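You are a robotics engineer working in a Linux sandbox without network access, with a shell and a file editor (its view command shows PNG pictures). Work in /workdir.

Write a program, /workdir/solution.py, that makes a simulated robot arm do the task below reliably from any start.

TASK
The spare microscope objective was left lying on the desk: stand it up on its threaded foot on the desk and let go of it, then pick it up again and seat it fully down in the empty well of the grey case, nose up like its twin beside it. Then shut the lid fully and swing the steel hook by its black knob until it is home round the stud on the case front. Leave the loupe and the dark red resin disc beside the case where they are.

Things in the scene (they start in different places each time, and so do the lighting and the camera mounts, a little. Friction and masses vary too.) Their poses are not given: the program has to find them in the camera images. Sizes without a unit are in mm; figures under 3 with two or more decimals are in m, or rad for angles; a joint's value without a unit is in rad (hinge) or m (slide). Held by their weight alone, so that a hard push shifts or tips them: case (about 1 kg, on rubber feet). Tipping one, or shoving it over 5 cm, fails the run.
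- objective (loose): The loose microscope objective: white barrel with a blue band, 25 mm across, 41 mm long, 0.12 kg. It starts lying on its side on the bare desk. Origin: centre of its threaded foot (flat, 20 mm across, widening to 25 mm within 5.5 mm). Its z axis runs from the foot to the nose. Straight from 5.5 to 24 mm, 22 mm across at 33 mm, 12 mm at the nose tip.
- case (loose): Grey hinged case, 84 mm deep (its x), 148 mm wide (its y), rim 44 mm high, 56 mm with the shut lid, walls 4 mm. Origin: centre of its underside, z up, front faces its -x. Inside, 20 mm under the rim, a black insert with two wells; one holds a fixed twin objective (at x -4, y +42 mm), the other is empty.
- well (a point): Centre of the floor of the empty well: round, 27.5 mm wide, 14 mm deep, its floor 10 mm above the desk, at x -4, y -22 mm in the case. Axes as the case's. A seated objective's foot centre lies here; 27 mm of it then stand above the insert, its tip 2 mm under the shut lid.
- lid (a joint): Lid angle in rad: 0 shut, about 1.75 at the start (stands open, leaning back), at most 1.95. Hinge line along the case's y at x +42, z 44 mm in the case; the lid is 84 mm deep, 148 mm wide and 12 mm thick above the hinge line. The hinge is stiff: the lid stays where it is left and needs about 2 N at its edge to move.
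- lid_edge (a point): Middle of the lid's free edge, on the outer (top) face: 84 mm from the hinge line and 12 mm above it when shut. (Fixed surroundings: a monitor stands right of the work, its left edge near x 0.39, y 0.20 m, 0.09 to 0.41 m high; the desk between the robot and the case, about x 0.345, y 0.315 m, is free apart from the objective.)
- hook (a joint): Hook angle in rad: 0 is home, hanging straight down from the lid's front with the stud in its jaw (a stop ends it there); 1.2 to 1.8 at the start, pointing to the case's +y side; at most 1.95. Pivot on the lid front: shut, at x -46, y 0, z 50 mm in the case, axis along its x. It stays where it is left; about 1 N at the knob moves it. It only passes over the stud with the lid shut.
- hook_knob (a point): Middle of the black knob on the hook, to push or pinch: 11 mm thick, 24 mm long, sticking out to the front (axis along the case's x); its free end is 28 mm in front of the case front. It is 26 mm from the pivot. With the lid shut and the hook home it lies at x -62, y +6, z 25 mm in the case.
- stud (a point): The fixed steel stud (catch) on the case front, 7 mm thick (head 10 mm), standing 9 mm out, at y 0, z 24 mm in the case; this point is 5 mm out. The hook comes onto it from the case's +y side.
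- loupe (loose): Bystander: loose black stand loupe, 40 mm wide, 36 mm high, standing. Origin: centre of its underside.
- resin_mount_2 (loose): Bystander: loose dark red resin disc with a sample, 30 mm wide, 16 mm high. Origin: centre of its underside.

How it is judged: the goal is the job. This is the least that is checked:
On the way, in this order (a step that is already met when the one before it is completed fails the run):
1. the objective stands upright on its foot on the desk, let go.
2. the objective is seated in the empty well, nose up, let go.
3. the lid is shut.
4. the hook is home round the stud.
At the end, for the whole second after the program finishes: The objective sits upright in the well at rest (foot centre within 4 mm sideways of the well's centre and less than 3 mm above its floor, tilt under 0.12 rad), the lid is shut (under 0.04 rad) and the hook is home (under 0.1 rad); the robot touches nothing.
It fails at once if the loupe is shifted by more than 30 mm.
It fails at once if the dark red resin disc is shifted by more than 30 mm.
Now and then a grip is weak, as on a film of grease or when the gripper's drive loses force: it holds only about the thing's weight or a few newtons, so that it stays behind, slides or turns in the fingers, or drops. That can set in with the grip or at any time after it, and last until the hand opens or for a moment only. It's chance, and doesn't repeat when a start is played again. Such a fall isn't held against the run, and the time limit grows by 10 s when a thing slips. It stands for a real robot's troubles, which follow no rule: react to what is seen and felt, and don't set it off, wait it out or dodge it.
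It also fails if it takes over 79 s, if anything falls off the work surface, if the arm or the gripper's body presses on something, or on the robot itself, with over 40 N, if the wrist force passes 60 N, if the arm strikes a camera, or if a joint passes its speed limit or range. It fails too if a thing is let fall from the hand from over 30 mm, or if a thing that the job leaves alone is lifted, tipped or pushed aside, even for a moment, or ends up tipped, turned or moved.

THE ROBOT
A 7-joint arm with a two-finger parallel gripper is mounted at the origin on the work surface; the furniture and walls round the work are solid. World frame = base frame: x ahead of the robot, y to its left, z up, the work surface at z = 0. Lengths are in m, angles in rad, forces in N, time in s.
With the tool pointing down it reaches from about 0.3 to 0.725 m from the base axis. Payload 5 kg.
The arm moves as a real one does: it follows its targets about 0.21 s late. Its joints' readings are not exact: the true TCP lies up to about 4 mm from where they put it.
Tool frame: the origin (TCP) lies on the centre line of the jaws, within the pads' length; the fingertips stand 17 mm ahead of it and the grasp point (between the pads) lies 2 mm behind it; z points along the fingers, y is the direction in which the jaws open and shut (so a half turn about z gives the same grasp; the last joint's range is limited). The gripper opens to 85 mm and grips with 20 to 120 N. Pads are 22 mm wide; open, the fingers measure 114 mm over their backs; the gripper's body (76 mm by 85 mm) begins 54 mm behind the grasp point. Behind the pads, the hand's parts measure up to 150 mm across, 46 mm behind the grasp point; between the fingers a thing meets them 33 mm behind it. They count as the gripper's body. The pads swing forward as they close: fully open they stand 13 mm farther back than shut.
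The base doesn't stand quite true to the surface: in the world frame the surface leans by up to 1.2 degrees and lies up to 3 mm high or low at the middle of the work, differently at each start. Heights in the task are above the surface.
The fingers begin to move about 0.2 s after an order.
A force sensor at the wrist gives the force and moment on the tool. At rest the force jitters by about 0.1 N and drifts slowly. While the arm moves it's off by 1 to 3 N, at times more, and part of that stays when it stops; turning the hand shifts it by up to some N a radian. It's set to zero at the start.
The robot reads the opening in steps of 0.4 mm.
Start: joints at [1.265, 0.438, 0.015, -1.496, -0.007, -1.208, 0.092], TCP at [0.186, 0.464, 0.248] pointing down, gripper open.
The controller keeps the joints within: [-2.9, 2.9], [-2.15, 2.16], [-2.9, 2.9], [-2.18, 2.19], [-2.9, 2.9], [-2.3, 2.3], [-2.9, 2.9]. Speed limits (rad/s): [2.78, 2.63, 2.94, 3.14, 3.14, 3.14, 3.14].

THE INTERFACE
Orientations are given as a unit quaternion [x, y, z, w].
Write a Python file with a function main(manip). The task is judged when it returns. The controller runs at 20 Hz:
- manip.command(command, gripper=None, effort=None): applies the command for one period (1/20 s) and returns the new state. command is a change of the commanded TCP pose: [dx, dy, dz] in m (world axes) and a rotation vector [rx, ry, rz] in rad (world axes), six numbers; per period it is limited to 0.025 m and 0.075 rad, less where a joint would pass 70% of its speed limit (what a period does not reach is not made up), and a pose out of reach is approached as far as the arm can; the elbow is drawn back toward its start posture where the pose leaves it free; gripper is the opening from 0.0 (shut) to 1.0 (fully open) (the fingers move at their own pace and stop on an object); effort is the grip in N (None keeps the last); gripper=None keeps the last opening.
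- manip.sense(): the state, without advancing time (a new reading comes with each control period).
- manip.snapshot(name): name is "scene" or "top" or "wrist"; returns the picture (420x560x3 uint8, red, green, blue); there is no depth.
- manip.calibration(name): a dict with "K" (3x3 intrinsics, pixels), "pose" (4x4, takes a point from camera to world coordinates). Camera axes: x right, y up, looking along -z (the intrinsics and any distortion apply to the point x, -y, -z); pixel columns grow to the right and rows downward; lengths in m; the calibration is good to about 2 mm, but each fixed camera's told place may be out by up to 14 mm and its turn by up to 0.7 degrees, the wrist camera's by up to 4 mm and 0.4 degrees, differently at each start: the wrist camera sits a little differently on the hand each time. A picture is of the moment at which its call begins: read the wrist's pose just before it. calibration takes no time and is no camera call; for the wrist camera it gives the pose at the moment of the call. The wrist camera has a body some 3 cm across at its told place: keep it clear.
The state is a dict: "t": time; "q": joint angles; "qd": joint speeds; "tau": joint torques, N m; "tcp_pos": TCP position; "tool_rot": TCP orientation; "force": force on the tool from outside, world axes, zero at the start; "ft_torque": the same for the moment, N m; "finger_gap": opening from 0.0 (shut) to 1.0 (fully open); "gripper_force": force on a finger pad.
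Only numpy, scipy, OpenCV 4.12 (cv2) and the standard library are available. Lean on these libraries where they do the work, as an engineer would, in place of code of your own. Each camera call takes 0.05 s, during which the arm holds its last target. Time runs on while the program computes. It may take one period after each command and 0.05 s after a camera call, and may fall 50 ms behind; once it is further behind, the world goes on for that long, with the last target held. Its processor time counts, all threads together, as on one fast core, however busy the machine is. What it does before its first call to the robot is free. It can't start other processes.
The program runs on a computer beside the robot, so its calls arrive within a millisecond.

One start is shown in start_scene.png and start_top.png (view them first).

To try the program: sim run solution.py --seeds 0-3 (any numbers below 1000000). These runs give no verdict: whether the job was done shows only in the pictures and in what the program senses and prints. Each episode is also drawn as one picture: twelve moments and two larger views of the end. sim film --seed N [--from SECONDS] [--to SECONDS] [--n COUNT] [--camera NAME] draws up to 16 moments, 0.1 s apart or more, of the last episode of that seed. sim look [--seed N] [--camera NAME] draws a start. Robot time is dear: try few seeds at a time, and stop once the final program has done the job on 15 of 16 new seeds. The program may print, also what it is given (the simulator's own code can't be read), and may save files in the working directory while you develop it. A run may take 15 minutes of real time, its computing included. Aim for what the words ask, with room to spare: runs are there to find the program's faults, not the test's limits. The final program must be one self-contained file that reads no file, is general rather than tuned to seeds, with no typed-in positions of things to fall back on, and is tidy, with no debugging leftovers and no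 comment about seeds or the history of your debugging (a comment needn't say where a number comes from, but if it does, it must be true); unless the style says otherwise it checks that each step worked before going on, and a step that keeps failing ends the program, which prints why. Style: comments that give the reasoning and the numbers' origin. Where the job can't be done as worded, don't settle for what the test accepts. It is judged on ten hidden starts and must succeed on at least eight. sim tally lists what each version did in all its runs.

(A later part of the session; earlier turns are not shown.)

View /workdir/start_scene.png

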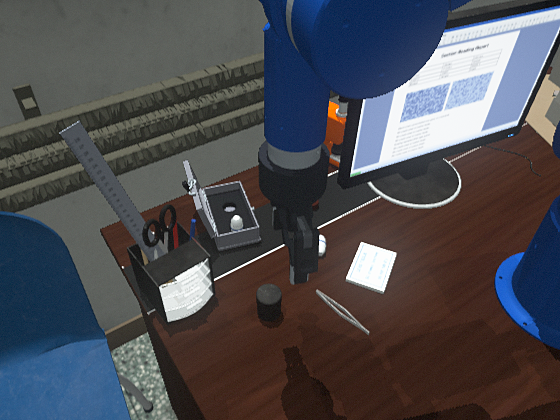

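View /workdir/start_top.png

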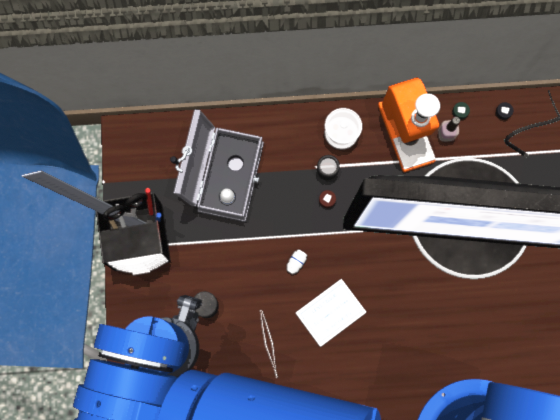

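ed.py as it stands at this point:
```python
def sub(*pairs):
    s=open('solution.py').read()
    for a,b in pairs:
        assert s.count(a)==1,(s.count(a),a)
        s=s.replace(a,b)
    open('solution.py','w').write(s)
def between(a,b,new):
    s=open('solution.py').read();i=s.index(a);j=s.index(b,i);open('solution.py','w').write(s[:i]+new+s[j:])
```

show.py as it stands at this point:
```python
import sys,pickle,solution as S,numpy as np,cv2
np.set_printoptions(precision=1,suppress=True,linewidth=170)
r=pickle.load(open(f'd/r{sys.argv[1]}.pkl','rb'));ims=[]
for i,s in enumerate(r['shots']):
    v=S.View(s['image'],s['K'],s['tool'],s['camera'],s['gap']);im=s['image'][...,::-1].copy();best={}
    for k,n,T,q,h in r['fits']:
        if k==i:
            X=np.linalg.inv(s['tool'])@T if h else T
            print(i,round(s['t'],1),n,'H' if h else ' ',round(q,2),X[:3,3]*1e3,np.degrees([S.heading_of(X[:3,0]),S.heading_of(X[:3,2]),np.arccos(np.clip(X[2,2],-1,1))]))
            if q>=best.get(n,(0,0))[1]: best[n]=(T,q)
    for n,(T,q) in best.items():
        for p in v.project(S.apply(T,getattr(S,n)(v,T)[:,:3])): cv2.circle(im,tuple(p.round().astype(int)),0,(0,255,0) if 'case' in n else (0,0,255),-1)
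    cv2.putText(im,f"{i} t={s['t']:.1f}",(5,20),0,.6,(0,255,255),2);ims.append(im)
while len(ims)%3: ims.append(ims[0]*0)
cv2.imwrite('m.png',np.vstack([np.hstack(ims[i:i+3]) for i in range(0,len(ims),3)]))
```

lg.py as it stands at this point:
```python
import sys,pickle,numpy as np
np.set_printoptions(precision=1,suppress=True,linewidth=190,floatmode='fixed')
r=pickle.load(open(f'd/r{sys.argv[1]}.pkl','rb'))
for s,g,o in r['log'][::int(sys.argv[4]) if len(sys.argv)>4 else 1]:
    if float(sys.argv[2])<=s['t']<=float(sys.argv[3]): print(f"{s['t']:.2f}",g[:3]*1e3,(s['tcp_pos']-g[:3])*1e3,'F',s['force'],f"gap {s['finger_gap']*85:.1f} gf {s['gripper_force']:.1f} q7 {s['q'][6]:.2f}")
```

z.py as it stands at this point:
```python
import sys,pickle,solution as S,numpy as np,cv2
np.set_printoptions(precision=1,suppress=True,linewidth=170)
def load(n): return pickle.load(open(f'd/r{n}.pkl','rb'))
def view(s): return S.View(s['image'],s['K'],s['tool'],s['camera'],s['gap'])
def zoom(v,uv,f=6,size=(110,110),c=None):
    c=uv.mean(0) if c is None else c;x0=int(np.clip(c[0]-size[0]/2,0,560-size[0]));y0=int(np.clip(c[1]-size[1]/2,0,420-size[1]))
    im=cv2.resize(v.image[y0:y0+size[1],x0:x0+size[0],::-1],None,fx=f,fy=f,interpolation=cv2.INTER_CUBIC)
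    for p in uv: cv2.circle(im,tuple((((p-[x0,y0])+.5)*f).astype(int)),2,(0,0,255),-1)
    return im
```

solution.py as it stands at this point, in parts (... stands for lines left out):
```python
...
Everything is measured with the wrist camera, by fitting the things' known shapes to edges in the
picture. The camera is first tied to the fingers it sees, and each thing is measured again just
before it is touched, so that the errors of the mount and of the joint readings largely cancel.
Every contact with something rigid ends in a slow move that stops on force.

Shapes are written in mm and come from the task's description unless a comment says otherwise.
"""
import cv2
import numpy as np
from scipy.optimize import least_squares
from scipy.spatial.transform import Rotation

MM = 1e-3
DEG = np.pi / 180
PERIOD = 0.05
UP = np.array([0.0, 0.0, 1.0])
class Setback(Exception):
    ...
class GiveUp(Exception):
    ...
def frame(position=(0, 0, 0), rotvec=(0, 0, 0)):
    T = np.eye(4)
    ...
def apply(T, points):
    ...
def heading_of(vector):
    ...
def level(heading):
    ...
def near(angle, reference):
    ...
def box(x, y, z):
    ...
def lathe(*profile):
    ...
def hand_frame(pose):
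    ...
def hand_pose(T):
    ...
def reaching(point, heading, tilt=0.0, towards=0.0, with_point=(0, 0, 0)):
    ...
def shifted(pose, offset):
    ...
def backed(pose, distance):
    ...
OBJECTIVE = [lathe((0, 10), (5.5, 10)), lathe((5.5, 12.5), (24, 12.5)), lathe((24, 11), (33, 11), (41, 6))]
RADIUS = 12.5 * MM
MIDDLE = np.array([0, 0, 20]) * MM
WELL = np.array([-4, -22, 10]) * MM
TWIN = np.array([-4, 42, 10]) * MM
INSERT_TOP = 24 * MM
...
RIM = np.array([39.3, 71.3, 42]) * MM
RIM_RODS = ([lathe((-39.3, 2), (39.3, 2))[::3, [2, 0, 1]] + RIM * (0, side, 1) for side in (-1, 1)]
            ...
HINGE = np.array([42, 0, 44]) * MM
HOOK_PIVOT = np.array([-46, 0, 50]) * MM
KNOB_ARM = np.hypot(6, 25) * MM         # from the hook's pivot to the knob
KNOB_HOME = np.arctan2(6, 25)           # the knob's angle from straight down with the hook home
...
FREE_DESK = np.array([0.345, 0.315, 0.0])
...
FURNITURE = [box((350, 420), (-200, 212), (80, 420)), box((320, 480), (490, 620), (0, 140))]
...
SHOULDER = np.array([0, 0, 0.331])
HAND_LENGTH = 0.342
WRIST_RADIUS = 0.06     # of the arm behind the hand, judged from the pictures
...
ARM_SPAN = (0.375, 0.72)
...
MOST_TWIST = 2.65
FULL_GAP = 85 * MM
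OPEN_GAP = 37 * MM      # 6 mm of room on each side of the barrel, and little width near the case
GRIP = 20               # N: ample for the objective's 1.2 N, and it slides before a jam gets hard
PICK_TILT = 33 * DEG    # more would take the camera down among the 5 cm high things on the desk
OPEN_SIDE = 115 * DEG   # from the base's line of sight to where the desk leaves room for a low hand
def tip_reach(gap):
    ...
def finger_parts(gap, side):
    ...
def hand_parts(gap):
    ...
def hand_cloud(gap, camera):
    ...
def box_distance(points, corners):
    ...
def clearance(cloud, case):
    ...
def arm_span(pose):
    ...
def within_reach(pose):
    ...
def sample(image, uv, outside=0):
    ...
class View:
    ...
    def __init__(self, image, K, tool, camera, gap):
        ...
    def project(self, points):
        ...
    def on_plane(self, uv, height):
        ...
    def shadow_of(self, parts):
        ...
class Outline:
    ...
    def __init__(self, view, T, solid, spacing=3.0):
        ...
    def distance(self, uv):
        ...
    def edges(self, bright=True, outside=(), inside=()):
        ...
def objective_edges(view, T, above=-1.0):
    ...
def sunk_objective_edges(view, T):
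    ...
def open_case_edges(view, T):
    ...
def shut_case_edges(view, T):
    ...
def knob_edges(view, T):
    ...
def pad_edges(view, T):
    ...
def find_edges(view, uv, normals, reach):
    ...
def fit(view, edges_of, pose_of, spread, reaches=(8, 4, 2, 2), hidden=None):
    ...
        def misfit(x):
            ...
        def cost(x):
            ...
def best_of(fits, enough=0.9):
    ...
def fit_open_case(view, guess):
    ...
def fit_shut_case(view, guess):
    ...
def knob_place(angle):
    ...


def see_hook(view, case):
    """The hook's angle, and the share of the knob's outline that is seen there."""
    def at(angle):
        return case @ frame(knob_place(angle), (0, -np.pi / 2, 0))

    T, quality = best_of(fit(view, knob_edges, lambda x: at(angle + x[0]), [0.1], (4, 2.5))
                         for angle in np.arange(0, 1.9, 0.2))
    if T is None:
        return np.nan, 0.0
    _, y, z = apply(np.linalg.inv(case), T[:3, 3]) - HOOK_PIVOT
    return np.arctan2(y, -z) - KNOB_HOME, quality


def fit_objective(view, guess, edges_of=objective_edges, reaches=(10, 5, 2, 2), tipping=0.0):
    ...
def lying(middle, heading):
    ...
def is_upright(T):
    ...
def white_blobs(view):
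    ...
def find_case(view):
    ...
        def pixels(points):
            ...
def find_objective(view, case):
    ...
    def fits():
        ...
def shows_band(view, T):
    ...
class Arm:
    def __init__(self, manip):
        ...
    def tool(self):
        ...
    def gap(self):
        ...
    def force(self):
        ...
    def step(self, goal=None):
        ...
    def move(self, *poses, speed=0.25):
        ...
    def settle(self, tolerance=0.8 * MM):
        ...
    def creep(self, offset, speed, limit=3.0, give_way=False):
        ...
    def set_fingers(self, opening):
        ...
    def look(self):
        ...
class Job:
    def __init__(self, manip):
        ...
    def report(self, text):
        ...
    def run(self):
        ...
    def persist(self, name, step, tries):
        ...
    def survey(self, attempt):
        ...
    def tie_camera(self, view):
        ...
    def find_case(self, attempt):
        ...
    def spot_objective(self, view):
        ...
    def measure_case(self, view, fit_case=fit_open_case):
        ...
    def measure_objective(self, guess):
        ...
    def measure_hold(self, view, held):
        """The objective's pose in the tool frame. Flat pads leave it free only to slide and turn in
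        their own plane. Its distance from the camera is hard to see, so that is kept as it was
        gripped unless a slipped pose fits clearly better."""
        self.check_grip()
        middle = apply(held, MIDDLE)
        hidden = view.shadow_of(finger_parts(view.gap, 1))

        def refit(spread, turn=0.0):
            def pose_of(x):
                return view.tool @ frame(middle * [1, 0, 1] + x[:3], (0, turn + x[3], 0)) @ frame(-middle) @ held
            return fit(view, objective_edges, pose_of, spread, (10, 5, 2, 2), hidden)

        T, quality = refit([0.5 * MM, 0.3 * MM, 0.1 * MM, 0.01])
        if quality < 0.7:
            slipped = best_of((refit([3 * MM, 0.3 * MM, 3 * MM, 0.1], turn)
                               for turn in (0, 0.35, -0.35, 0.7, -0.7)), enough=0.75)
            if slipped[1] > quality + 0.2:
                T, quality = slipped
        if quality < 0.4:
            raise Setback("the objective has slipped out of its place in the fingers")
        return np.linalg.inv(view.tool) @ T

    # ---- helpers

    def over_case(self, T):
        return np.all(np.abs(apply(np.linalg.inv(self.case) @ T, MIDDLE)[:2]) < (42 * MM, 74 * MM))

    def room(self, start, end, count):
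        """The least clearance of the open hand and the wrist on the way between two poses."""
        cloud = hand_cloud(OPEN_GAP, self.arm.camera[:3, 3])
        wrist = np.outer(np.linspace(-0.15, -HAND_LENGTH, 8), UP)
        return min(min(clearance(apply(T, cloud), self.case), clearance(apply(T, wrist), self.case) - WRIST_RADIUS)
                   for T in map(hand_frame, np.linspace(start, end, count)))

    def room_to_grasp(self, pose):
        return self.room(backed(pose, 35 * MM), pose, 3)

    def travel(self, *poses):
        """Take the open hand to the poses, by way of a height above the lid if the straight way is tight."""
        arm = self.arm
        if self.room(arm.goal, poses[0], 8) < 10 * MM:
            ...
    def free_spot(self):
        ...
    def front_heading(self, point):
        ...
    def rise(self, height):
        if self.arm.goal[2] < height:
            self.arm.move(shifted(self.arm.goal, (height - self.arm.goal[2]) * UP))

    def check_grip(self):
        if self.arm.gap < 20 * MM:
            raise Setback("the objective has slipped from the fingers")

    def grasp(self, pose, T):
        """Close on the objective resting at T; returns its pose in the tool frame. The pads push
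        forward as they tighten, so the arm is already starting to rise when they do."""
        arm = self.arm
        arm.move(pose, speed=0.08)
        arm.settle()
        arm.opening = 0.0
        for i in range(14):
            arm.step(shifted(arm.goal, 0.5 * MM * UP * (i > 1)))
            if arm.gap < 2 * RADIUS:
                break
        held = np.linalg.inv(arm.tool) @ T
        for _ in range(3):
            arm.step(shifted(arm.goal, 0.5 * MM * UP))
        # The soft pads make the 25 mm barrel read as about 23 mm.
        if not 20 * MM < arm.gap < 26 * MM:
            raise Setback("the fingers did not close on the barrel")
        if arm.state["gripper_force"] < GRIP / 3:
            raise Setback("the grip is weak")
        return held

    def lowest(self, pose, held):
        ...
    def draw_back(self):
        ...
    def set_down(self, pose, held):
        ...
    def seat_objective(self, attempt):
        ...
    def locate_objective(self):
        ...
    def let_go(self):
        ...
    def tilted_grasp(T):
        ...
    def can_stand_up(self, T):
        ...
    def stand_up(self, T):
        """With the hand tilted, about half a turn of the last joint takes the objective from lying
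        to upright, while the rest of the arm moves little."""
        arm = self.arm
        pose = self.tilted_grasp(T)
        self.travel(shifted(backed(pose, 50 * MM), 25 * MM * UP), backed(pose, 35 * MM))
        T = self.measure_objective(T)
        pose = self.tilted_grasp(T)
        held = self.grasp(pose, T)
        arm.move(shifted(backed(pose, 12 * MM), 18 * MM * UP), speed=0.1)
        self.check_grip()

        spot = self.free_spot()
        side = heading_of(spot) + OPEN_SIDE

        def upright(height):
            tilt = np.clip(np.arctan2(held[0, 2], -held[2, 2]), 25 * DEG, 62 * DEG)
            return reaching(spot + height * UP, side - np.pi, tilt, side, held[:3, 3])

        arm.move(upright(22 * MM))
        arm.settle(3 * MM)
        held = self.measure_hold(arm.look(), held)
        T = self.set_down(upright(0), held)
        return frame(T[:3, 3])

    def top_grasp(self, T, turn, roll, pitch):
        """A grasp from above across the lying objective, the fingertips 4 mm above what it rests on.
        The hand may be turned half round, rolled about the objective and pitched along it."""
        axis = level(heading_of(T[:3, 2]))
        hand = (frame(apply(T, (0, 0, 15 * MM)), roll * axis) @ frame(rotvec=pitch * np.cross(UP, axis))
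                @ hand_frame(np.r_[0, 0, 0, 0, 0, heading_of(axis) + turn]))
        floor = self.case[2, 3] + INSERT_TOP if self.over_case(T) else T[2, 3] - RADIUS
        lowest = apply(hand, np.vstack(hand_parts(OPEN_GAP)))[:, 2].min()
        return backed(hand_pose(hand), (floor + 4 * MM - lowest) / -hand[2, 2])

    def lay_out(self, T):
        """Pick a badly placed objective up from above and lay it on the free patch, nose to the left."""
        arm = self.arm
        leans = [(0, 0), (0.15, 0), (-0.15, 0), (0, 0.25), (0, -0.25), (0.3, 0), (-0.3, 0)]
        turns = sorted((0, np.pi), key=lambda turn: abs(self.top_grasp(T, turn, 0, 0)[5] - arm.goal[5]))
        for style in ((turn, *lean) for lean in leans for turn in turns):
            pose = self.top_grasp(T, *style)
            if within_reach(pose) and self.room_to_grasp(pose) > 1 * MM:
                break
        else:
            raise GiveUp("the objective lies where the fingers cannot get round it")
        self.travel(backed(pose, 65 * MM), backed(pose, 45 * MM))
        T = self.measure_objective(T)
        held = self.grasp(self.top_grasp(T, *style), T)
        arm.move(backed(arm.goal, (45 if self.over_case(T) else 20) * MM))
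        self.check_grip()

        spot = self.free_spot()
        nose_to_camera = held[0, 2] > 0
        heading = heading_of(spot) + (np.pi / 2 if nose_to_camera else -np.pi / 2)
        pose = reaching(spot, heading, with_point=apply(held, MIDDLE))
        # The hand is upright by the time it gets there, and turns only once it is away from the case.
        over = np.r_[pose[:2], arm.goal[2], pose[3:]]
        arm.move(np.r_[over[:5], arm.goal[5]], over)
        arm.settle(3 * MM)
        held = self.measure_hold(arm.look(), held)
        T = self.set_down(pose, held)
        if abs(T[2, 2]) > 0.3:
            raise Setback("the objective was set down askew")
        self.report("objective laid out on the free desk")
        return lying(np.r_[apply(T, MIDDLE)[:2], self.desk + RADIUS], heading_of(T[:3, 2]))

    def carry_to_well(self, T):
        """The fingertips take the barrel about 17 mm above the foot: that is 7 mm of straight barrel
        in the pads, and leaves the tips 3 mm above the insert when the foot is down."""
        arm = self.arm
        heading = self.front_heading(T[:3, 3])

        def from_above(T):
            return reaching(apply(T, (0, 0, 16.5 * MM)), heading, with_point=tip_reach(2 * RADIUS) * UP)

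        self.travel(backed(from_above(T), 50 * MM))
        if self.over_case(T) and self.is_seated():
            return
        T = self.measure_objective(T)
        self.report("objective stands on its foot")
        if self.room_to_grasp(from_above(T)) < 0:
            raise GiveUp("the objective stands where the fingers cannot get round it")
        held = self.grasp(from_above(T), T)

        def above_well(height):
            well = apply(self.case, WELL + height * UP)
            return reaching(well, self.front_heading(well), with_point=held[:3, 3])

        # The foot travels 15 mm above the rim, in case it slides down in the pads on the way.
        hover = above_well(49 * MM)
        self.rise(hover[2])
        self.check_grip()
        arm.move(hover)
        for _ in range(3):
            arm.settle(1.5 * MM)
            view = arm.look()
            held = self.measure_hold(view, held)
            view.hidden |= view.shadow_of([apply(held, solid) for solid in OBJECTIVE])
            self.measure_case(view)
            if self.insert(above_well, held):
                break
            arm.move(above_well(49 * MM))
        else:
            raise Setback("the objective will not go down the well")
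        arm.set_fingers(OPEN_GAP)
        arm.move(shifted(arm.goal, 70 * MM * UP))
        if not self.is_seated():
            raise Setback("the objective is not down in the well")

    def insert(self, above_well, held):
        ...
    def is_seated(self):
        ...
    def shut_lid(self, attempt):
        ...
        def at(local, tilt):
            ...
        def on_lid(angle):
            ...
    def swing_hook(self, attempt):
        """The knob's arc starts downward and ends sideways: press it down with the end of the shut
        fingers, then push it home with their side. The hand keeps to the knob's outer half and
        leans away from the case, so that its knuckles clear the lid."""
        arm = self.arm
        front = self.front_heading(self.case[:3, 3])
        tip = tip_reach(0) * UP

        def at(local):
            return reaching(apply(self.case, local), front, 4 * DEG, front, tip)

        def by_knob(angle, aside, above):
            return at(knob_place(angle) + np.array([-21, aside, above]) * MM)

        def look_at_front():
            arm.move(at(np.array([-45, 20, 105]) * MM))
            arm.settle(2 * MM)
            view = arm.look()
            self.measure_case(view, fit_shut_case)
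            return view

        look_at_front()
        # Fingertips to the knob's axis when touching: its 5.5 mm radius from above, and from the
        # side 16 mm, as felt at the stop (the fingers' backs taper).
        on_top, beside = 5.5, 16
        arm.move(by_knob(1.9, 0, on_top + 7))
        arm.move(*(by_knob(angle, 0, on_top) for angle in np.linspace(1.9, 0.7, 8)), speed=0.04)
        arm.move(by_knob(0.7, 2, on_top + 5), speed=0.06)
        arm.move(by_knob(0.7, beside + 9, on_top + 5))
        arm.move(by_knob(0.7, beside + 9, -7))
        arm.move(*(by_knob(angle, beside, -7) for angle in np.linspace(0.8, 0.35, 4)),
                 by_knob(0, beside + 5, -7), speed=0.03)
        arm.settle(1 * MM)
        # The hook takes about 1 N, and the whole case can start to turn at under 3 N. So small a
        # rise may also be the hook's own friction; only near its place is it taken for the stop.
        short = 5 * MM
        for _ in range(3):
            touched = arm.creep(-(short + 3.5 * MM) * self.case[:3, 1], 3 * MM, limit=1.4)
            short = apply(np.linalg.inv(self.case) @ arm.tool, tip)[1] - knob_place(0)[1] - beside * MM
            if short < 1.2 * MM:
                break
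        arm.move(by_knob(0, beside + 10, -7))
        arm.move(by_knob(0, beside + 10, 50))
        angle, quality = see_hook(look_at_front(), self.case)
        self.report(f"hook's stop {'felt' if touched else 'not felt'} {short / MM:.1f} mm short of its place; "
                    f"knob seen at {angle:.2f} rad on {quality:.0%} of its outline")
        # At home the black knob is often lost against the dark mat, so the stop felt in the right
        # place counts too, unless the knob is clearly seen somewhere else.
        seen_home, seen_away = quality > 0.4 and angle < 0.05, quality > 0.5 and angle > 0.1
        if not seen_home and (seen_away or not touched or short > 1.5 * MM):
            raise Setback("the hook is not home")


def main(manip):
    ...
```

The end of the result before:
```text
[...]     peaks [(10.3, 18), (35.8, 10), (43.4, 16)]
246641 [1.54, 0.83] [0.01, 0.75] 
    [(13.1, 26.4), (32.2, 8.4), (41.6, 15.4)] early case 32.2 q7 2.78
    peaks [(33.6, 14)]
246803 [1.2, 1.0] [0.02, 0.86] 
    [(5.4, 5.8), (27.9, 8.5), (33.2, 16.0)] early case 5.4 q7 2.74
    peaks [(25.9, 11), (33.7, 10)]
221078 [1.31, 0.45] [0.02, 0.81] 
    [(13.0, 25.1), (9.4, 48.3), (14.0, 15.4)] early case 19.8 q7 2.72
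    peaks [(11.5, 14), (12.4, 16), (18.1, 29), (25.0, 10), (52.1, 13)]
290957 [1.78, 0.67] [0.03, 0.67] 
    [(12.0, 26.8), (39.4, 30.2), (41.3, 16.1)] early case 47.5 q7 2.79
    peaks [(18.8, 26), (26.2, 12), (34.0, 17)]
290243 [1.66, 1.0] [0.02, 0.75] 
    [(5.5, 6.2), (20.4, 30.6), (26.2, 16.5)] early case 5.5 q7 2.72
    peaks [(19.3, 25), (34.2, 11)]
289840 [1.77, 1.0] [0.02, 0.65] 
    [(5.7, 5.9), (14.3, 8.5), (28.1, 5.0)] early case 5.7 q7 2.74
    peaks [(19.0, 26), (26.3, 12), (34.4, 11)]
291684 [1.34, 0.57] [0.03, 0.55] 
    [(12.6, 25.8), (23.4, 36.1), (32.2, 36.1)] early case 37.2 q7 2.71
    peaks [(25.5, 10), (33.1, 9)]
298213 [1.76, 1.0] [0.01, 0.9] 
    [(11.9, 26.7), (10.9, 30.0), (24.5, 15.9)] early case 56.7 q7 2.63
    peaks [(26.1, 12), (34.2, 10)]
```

```bash
cd /workdir; python3 - <<'E'
from ed import *
sub(("def grasp(self, pose, T):","def grasp(self, pose, T, lead=0.0):"),
("""The pads push
        forward as they tighten, so the arm is already starting to rise when they do.\"\"\"""","""The pads push
        forward as they tighten, so the arm is already starting to rise when they do; where they
        would push straight down, it is given a lead to take up its joints' friction first.\"\"\""""),
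("""        arm.settle()
        arm.opening = 0.0
""","""        arm.settle()
        for _ in range(round(lead / (0.25 * MM))):
            arm.step(shifted(arm.goal, 0.25 * MM * UP))
        arm.opening = 0.0
"""),
("held = self.grasp(from_above(T), T)","held = self.grasp(from_above(T), T, lead=1 * MM)"),
("(0, 0, 16.5 * MM)","(0, 0, 15.5 * MM)"),
("""        # At home the black knob is often lost against the dark mat, so the stop felt in the right
        # place counts too, unless the knob is clearly seen somewhere else.
        seen_home, seen_away = quality > 0.4 and angle < 0.05, quality > 0.5 and angle > 0.1
""","""        # Should the knob be lost in a shadow, the stop felt in the right place has to do.
        seen_home, seen_away = quality > 0.45 and angle < 0.06, quality > 0.45 and angle > 0.09
"""))
E
cat > inj.py <<'E'

class _M:
    def __init__(s,m): s.m=m; s.n=0; s.prev=0; s.left=None; s.st=m.sense(); s.z0=0; s.p0=None
    def __getattr__(s,k): return getattr(s.m,k)
    def command(s,c,g=None,e=None):
        st=s.st; h=st['gripper_force']>5 and st['finger_gap']>.2
        if h and not s.prev: s.n+=1; s.p0=np.array(st['tcp_pos']); s.t0=st['t']
        s.prev=h; p=st['tcp_pos']
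        if s.left is None and h and eval(COND): s.left=STEPS; print('INJECT',round(st['t'],1),p.round(3))
        if s.left: s.left-=1; g=0.34
        s.st=s.m.command(c,g,e); return s.st
_m2=main
def main(m): _m2(_M(m))
E
mk(){ (cat solution.py wrap.py inj.py; echo "COND=\"$2\"; STEPS=$3") > dev$1.py; }
mk A "s.n==1" 22; mk B "s.n==1 and st['q'][6]>0.6" 8; mk C "s.n==2 and p[2]-s.p0[2]>0.002" 8; mk D "s.n==2 and p[0]>0.44 and p[2]<0.07 and st['t']-s.t0>2" 8; mk E "s.n==2 and np.linalg.norm((p-s.p0)[:2])>0.10" 8
sim run solution.py --seeds 30; i=40; for k in A B C D E; do echo == $k; sim run dev$k.py --seeds $i | grep -v "1 run"; i=$((i+1)); done
```

```text
seed 30: ran (63.86 s, 0.21 s of it while the program computed)
  peaks (forces smoothed over 0.04 s; joint_speed as a share of its limit): {'wrist_N': 14.53, 'joint_speed': 0.37}
  printed:
      1.9 s  case found at [0.457 0.392 0.001]
     11.5 s  objective laid out on the free desk
     25.3 s  objective stands on its foot
     34.2 s  foot felt 0.1 mm above the well's floor as seen
     35.6 s  objective seated, seen [0.4 0.9 1. ] mm from where the twin says it belongs
     42.6 s  lid shut, felt 0.6 mm above its shut height
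     52.9 s  hook's stop felt 0.2 mm short of its place; knob seen at 0.18 rad on 85% of its outline
     52.9 s  setback: the hook is not home
     62.5 s  hook's stop felt 0.4 mm short of its place; knob seen at 0.01 rad on 100% of its outline
     62.5 s  done
seed 30 drawn, picture: /workdir/pics/film_51_30.png
1 run
== A
seed 40: ran (56.18 s, 0.73 s of it while the program computed)
  peaks (forces smoothed over 0.04 s; joint_speed as a share of its limit): {'wrist_N': 14.11, 'joint_speed': 0.45}
  printed:
      1.8 s  case found at [ 0.485  0.396 -0.001]
    INJECT 7.0 [0.35  0.333 0.025]
     12.3 s  setback: the objective has slipped from the fingers
     28.2 s  objective stands on its foot
     36.7 s  foot felt 1.7 mm above the well's floor as seen
     38.1 s  objective seated, seen [ 1.5  1.  -0.1] mm from where the twin says it belongs
     45.1 s  lid shut, felt 0.4 mm above its shut height
     54.8 s  hook's stop felt 0.3 mm short of its place; knob seen at 0.01 rad on 65% of its outline
     54.8 s  done
    saved 331926
seed 40 drawn, picture: /workdir/pics/film_52_40.png
== B
seed 41: ran (67.69 s, 0.79 s of it while the program computed)
  peaks (forces smoothed over 0.04 s; joint_speed as a share of its limit): {'wrist_N': 16.94, 'joint_speed': 0.4}
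  printed:
      1.8 s  case found at [0.497 0.397 0.002]
    INJECT 9.7 [0.339 0.313 0.051]
     12.5 s  setback: the objective has slipped from the fingers
     24.5 s  objective laid out on the free desk
     39.4 s  objective stands on its foot
     47.9 s  foot felt 1.9 mm above the well's floor as seen
     49.3 s  objective seated, seen [ 1.2  1.2 -0.1] mm from where the twin says it belongs
     56.3 s  lid shut, felt 1.2 mm above its shut height
     66.3 s  hook's stop felt 0.1 mm short of its place; knob seen at 0.01 rad on 86% of its outline
     66.3 s  done
    saved 343783
seed 41 drawn, picture: /workdir/pics/film_53_41.png
== C
seed 42: ran (55.2 s, 0.6 s of it while the program computed)
  peaks (forces smoothed over 0.04 s; joint_speed as a share of its limit): {'wrist_N': 10.14, 'joint_speed': 0.37}
  printed:
      1.8 s  case found at [0.486 0.392 0.004]
     17.4 s  objective stands on its foot
    INJECT 19.5 [0.336 0.312 0.035]
     23.2 s  setback: the objective has slipped from the fingers
     25.2 s  objective stands on its foot
     35.0 s  foot felt -0.6 mm above the well's floor as seen
     36.4 s  objective seated, seen [-0.1  1.   0.6] mm from where the twin says it belongs
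     43.6 s  lid shut, felt 0.2 mm above its shut height
     53.9 s  hook's stop felt -0.9 mm short of its place; knob seen at 0.00 rad on 70% of its outline
     53.9 s  done
    saved 354309
seed 42 drawn, picture: /workdir/pics/film_54_42.png
== D
seed 43: ran (48.98 s, 0.47 s of it while the program computed)
  peaks (forces smoothed over 0.04 s; joint_speed as a share of its limit): {'wrist_N': 20.76, 'joint_speed': 0.37}
  printed:
      1.9 s  case found at [0.48  0.384 0.003]
     16.6 s  objective stands on its foot
    INJECT 22.0 [0.502 0.374 0.068]
     22.8 s  foot felt 17.0 mm above the well's floor as seen
     29.1 s  setback: the objective has slipped from the fingers
     30.2 s  objective seated, seen [0.8 0.4 0.3] mm from where the twin says it belongs
     37.7 s  lid shut, felt 1.1 mm above its shut height
     47.6 s  hook's stop felt -0.3 mm short of its place; knob seen at 0.01 rad on 90% of its outline
     47.6 s  done
    saved 364505
seed 43 drawn, picture: /workdir/pics/film_55_43.png
== E
seed 44: ran (24.55 s, 0.55 s of it while the program computed)
  peaks (forces smoothed over 0.04 s; joint_speed as a share of its limit): {'wrist_N': 3.68, 'joint_speed': 0.37}
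  printed:
      1.9 s  case found at [ 0.454  0.387 -0.001]
     17.1 s  objective stands on its foot
    INJECT 20.8 [0.416 0.344 0.095]
     22.9 s  setback: the objective has slipped from the fingers
     23.1 s  giving up: the objective lies where the fingers cannot get round it
    saved 370335
seed 44 drawn, picture: /workdir/pics/film_56_44.png
```

```bash
cd /workdir; sim film --seed 30 --from 47.5 --to 53 --n 12 --camera wrist; python3 show.py 331926 | grep " H "; python3 lg.py 331926 30 30.9 2; python3 lg.py 331926 35.6 37.1 2; python3 lg.py 343783 46.9 48.2 2;python3 show.py 343783 | grep " H "; python3 show.py 370335 | tail -8
```

View /workdir/m.png

View /workdir/pics/part_2_30.png

```text
picture: /workdir/pics/part_2_30.png
0 1.7 pad_edges H 1.0 [-1.2 -3.1 -0.7] [ -0.  166.3   0. ]
6 22.0 objective_edges H 0.75 [-11.4   0.5  22.3] [  0.   -0.  123.8]
8 32.7 objective_edges H 0.75 [-0.4  0.8 31.9] [-102.1    5.6  179.4]
30.06 [340.8 315.0  36.1] [-0.5 -0.7 -2.2] F [-0.1 -0.1  0.2] gap 37.1 gf 0.0 q7 2.63
30.16 [340.8 315.0  37.1] [-0.6 -0.9 -3.4] F [-0.2 -0.2 -0.1] gap 31.2 gf 0.0 q7 2.63
30.26 [340.8 315.0  38.1] [-0.2 -0.4 -3.3] F [-0.1 -0.4 -0.9] gap 23.4 gf 21.2 q7 2.63
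30.36 [340.8 315.0  39.1] [ 0.6  0.6 -2.4] F [-0.3 -0.6 -0.9] gap 23.4 gf 21.2 q7 2.63
30.46 [340.8 315.0  40.1] [ 1.4  1.4 -1.7] F [-0.3 -0.2 -1.2] gap 23.4 gf 21.2 q7 2.63
30.56 [340.8 315.0  46.4] [ 1.5  1.5 -6.7] F [ 0.1 -0.1 -1.2] gap 23.4 gf 21.2 q7 2.64
30.66 [340.8 315.0  60.2] [  0.1   0.2 -17.9] F [ 0.2 -0.1 -2.3] gap 23.4 gf 21.2 q7 2.64
30.76 [340.8 315.0  76.2] [ -1.9  -1.8 -27.1] F [-0.3 -0.7 -1.8] gap 23.4 gf 21.2 q7 2.64
30.86 [340.8 315.0  86.3] [ -3.2  -2.4 -25.2] F [-0.4 -1.1 -2.7] gap 23.4 gf 21.2 q7 2.65
35.61 [505.6 383.1  42.9] [0.2 0.3 2.1] F [-0.1 -0.3 -1.1] gap 23.4 gf 21.2 q7 2.71
35.71 [505.6 383.1  42.1] [0.2 0.3 2.1] F [-0.2 -0.1 -1.0] gap 23.4 gf 21.2 q7 2.72
35.81 [505.6 383.1  42.1] [0.1 0.3 1.3] F [-0.1 -0.1 -0.9] gap 23.4 gf 21.2 q7 2.72
35.91 [505.6 383.1  42.1] [0.1 0.2 0.8] F [-0.0 -0.2 -1.0] gap 23.4 gf 21.2 q7 2.72
36.01 [505.6 383.1  41.7] [0.1 0.3 1.0] F [-0.2 -0.4 -1.1] gap 23.4 gf 21.2 q7 2.72
36.11 [505.6 383.1  41.3] [0.2 0.3 1.2] F [-0.5 -0.3 -0.9] gap 23.4 gf 21.2 q7 2.72
36.21 [505.6 383.1  40.9] [0.2 0.3 1.5] F [-0.6 -0.6 -0.9] gap 23.4 gf 21.2 q7 2.72
36.31 [505.6 383.1  40.5] [0.2 0.3 1.7] F [-0.9 -0.6 -0.8] gap 23.4 gf 21.2 q7 2.72
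36.41 [505.6 383.1  40.1] [0.2 0.3 1.5] F [-0.7 -0.5 -0.9] gap 23.4 gf 21.2 q7 2.72
36.51 [505.6 383.1  39.7] [0.1 0.3 1.0] F [-0.2 -0.2 -1.0] gap 23.4 gf 21.2 q7 2.72
36.61 [505.6 383.1  39.3] [0.1 0.3 1.0] F [-1.0 -0.2  3.6] gap 23.4 gf 21.6 q7 2.72
36.71 [505.6 383.1  40.4] [ 0.2  0.3 -0.0] F [-1.6 -0.2  5.7] gap 23.4 gf 21.7 q7 2.72
36.81 [505.6 383.1  40.4] [ 0.2  0.3 -0.1] F [-2.0 -0.5  7.8] gap 23.4 gf 21.9 q7 2.72
36.91 [505.6 383.1  40.4] [ 0.1  0.3 -0.2] F [-0.1 -0.1  0.4] gap 29.3 gf 0.0 q7 2.72
37.01 [505.6 383.1  40.4] [-0.1  0.1 -0.4] F [-0.1 -0.2  0.0] gap 37.1 gf 0.0 q7 2.72
46.95 [518.9 390.1  43.4] [0.1 0.2 2.1] F [-0.4 -1.2 -1.3] gap 23.0 gf 20.4 q7 2.54
47.05 [518.9 390.1  43.0] [0.1 0.2 1.7] F [-0.4 -1.1 -1.3] gap 23.0 gf 20.4 q7 2.54
47.15 [518.9 390.1  43.0] [0.1 0.2 1.0] F [-0.8 -1.2 -1.2] gap 23.0 gf 20.4 q7 2.55
47.25 [518.9 390.1  42.8] [0.1 0.2 0.8] F [-0.7 -1.3 -1.3] gap 23.0 gf 20.4 q7 2.55
47.35 [518.9 390.1  42.4] [0.1 0.2 1.1] F [-0.7 -1.5 -1.4] gap 23.0 gf 20.4 q7 2.55
47.45 [518.9 390.1  42.0] [0.1 0.2 1.4] F [-1.1 -1.7 -1.3] gap 23.0 gf 20.4 q7 2.55
47.55 [518.9 390.1  41.6] [0.2 0.3 1.6] F [-1.4 -2.1 -1.2] gap 23.0 gf 20.4 q7 2.55
47.65 [518.9 390.1  41.2] [0.2 0.3 1.7] F [-1.4 -2.2 -1.0] gap 23.0 gf 20.4 q7 2.55
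47.75 [518.9 390.1  40.8] [0.1 0.2 1.2] F [-1.0 -1.9 -1.3] gap 23.0 gf 20.4 q7 2.55
47.85 [518.9 390.1  40.4] [0.1 0.2 1.0] F [-2.0 -2.0  5.9] gap 23.0 gf 21.0 q7 2.55
47.95 [518.9 390.1  41.4] [ 0.1  0.2 -0.0] F [-2.8 -2.4  7.1] gap 23.0 gf 21.1 q7 2.55
48.05 [518.9 390.1  41.4] [ 0.2  0.2 -0.0] F [-3.5 -3.0  8.1] gap 23.0 gf 21.2 q7 2.55
48.15 [518.9 390.1  41.4] [ 0.2  0.4 -0.1] F [ 0.5 -0.1  0.2] gap 28.9 gf 0.0 q7 2.55
0 1.8 pad_edges H 1.0 [ 1.8 -0.5 -6.7] [ -0.  -26.9   0. ]
6 20.7 objective_edges H 0.98 [-15.1   0.4   8.2] [18.5 -0.  90.2]
8 33.0 objective_edges H 0.82 [-11.7   0.6  21.3] [ -0.   -0.  121.8]
10 43.9 objective_edges H 0.73 [ 0.   0.8 31.8] [-90.   12.3 179.5]
0 1.8 pad_edges H 1.0 [-0.8 -3.  -6.5] [ -0.  175.7   0. ]
1 1.9 open_case_edges   0.92 [453.8 387.2  -0.9] [81.4 41.2  0.9]
1 1.9 objective_edges   0.59 [308.7 342.6   9.7] [-55.5 -40.   90. ]
1 1.9 objective_edges   1.0 [336.7 314.    7.9] [-57.1 130.4  90. ]
2 4.6 objective_edges   1.0 [336.6 313.    8. ] [-52.7 130.5  90. ]
3 11.0 objective_edges H 0.87 [-11.5   0.5  22. ] [  0.   0. 123.]
4 17.1 objective_edges   1.0 [320.4 287.8  -3.9] [ -11.4 -171.2    0. ]
6 23.1 objective_edges   1.0 [492.5 382.5  36.7] [-130.8   45.    95.8]
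```

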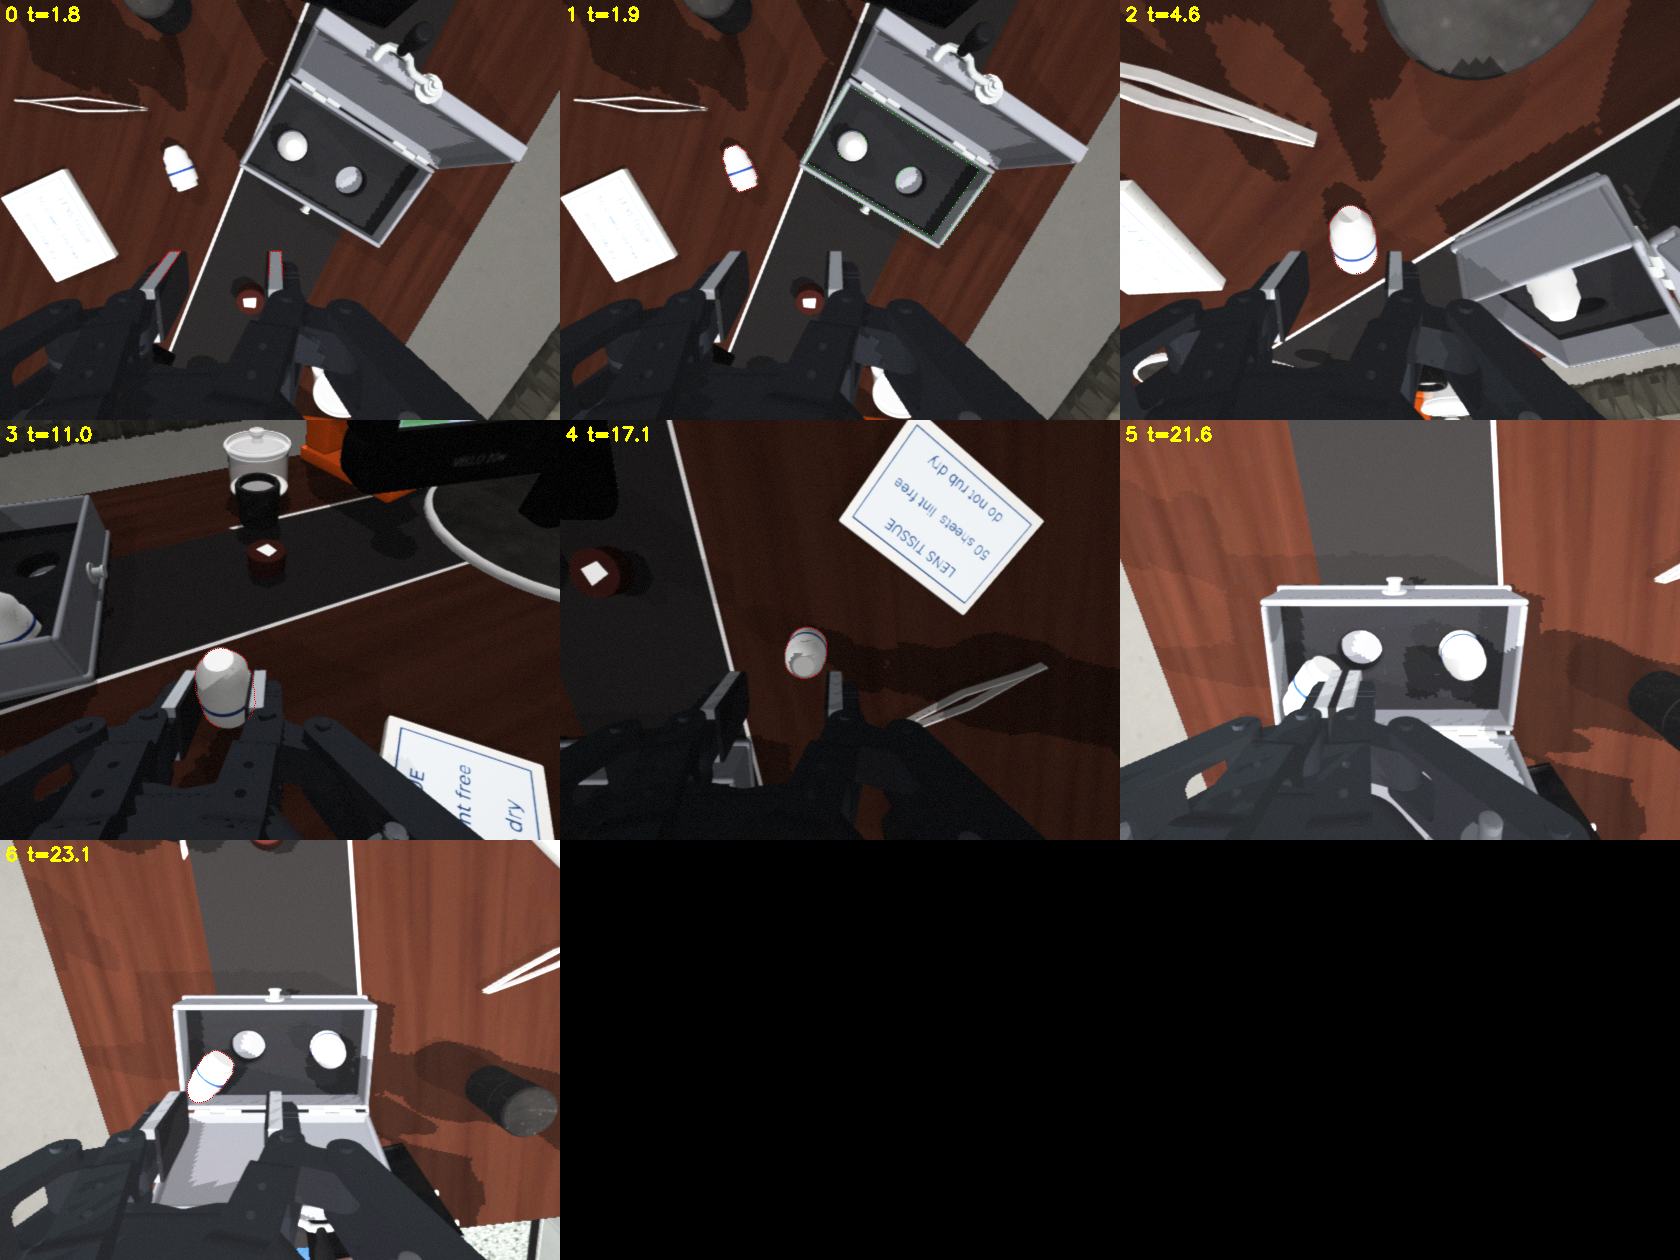

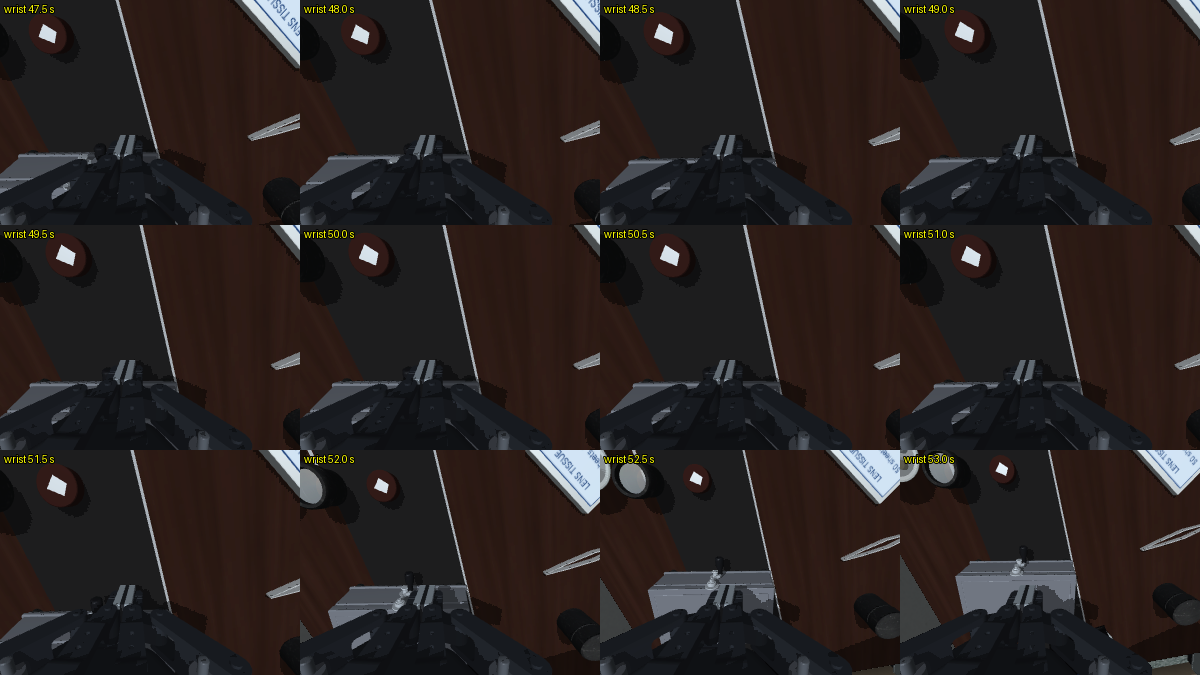

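```bash
cd /workdir; python3 - <<'E'
from ed import *
sub(("(0, 0, 15.5 * MM)","(0, 0, 16.5 * MM)"),
("refit([0.5 * MM, 0.3 * MM, 0.1 * MM, 0.01])","refit([0.5 * MM, 0.05 * MM, 0.1 * MM, 0.01])"),
("""    T, quality = best_of(fit(view, knob_edges, lambda x: at(angle + x[0]), [0.1], (4, 2.5))
                         for angle in np.arange(0, 1.9, 0.2))
""","""    # Home is tried first: there the stem's shadow beside it can fit even better than the stem.
    T, quality = best_of((fit(view, knob_edges, lambda x: at(angle + x[0]), [0.1], (4, 2.5))
                          for angle in np.arange(0, 1.9, 0.2)), enough=0.55)
"""),
("GRIP = 20 ","TIGHT_GAP = 30 * MM     # for grasps close to a wall\nGRIP = 20 "),
("def room(self, start, end, count):","def room(self, start, end, count, gap=OPEN_GAP):"),
("cloud = hand_cloud(OPEN_GAP, self","cloud = hand_cloud(gap, self"),
("def room_to_grasp(self, pose):\n        return self.room(backed(pose, 35 * MM), pose, 3)","def room_to_grasp(self, pose, gap=OPEN_GAP):\n        return self.room(backed(pose, 35 * MM), pose, 3, gap)"),
("import cv2\n","from itertools import product\n\nimport cv2\n"),
)
between("    def top_grasp(","        T = self.measure_objective(T)\n        held = self.grasp(self.top_grasp",'''    def top_grasp(self, T, gap, along, lean, turn):
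        """A grasp from above across the lying objective, the fingertips 4 mm above what it rests on.
        The hand may lean (a roll about the objective, a pitch along it) and be turned half round."""
        axis = level(heading_of(T[:3, 2]))
        hand = (frame(apply(T, along * UP), lean[0] * axis) @ frame(rotvec=lean[1] * np.cross(UP, axis))
                @ hand_frame(np.r_[0, 0, 0, 0, 0, heading_of(axis) + turn]))
        floor = self.case[2, 3] + INSERT_TOP if self.over_case(T) else T[2, 3] - RADIUS
        lowest = apply(hand, np.vstack(hand_parts(gap)))[:, 2].min()
        return backed(hand_pose(hand), (floor + 4 * MM - lowest) / -hand[2, 2])

    def choose_top_grasp(self, T):
        """The plainest of the grasps from above for which there is room."""
        leans = [(0, 0), (0.15, 0), (-0.15, 0), (0, 0.25), (0, -0.25), (0.3, 0), (-0.3, 0)]
        heading = heading_of(T[:3, 2])
        turns = sorted((0, np.pi), key=lambda turn: abs(near(heading + turn, self.arm.goal[5]) - self.arm.goal[5]))
        for lean, gap, along, turn in product(leans, (OPEN_GAP, TIGHT_GAP), (15 * MM, 6 * MM, 24 * MM), turns):
            pose = self.top_grasp(T, gap, along, lean, turn)
            if within_reach(pose) and self.room(pose, pose, 1, gap) > 1 * MM and self.room_to_grasp(pose, gap) > 1 * MM:
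                return gap, along, lean, turn
        raise GiveUp("the objective lies where the fingers cannot get round it")

    def lay_out(self, T):
        """Pick a badly placed objective up from above and lay it on the free patch, nose to the left."""
        arm = self.arm
        style = self.choose_top_grasp(T)
        pose = self.top_grasp(T, *style)
        arm.opening = style[0]
        self.travel(backed(pose, 65 * MM), backed(pose, 45 * MM))
''')
E
cat > t10.py <<'E'
from z import *
from solution import *
import time
r=load(370335);J=Job.__new__(Job)
class A: pass
J.arm=A();J.arm.camera=r['shots'][-1]['camera'];J.arm.goal=r['log'][-1][1];J.case=[f for f in r['fits'] if 'open' in f[1]][-1][2];T=r['fits'][-1][2]
print(apply(np.linalg.inv(J.case)@T,[[0,0,0],[0,0,.041]])*1e3)
def tr(T):
    try: return J.choose_top_grasp(T)
    except GiveUp: return None
t=time.time();print(tr(T),time.time()-t)
rng=np.random.default_rng(0);ok=[]
while len(ok)<60:
    L=lying([rng.uniform(-.03,.03),rng.uniform(-.06,.03),.0365],rng.uniform(0,6.28));P=apply(L,np.vstack(OBJECTIVE))
    if np.abs(P[:,0]).max()>.038 or np.abs(P[:,1]).max()>.07 or np.linalg.norm((P-TWIN)[:,:2],axis=1).min()<.0125: continue
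    ok.append(tr(J.case@L) is not None)
print(np.mean(ok))
E
python3 t10.py
```

```text
[[  0.7 -38.6  38.1]
 [ 33.6 -62.8  34.6]]
None 0.2908332347869873
0.5333333333333333
```

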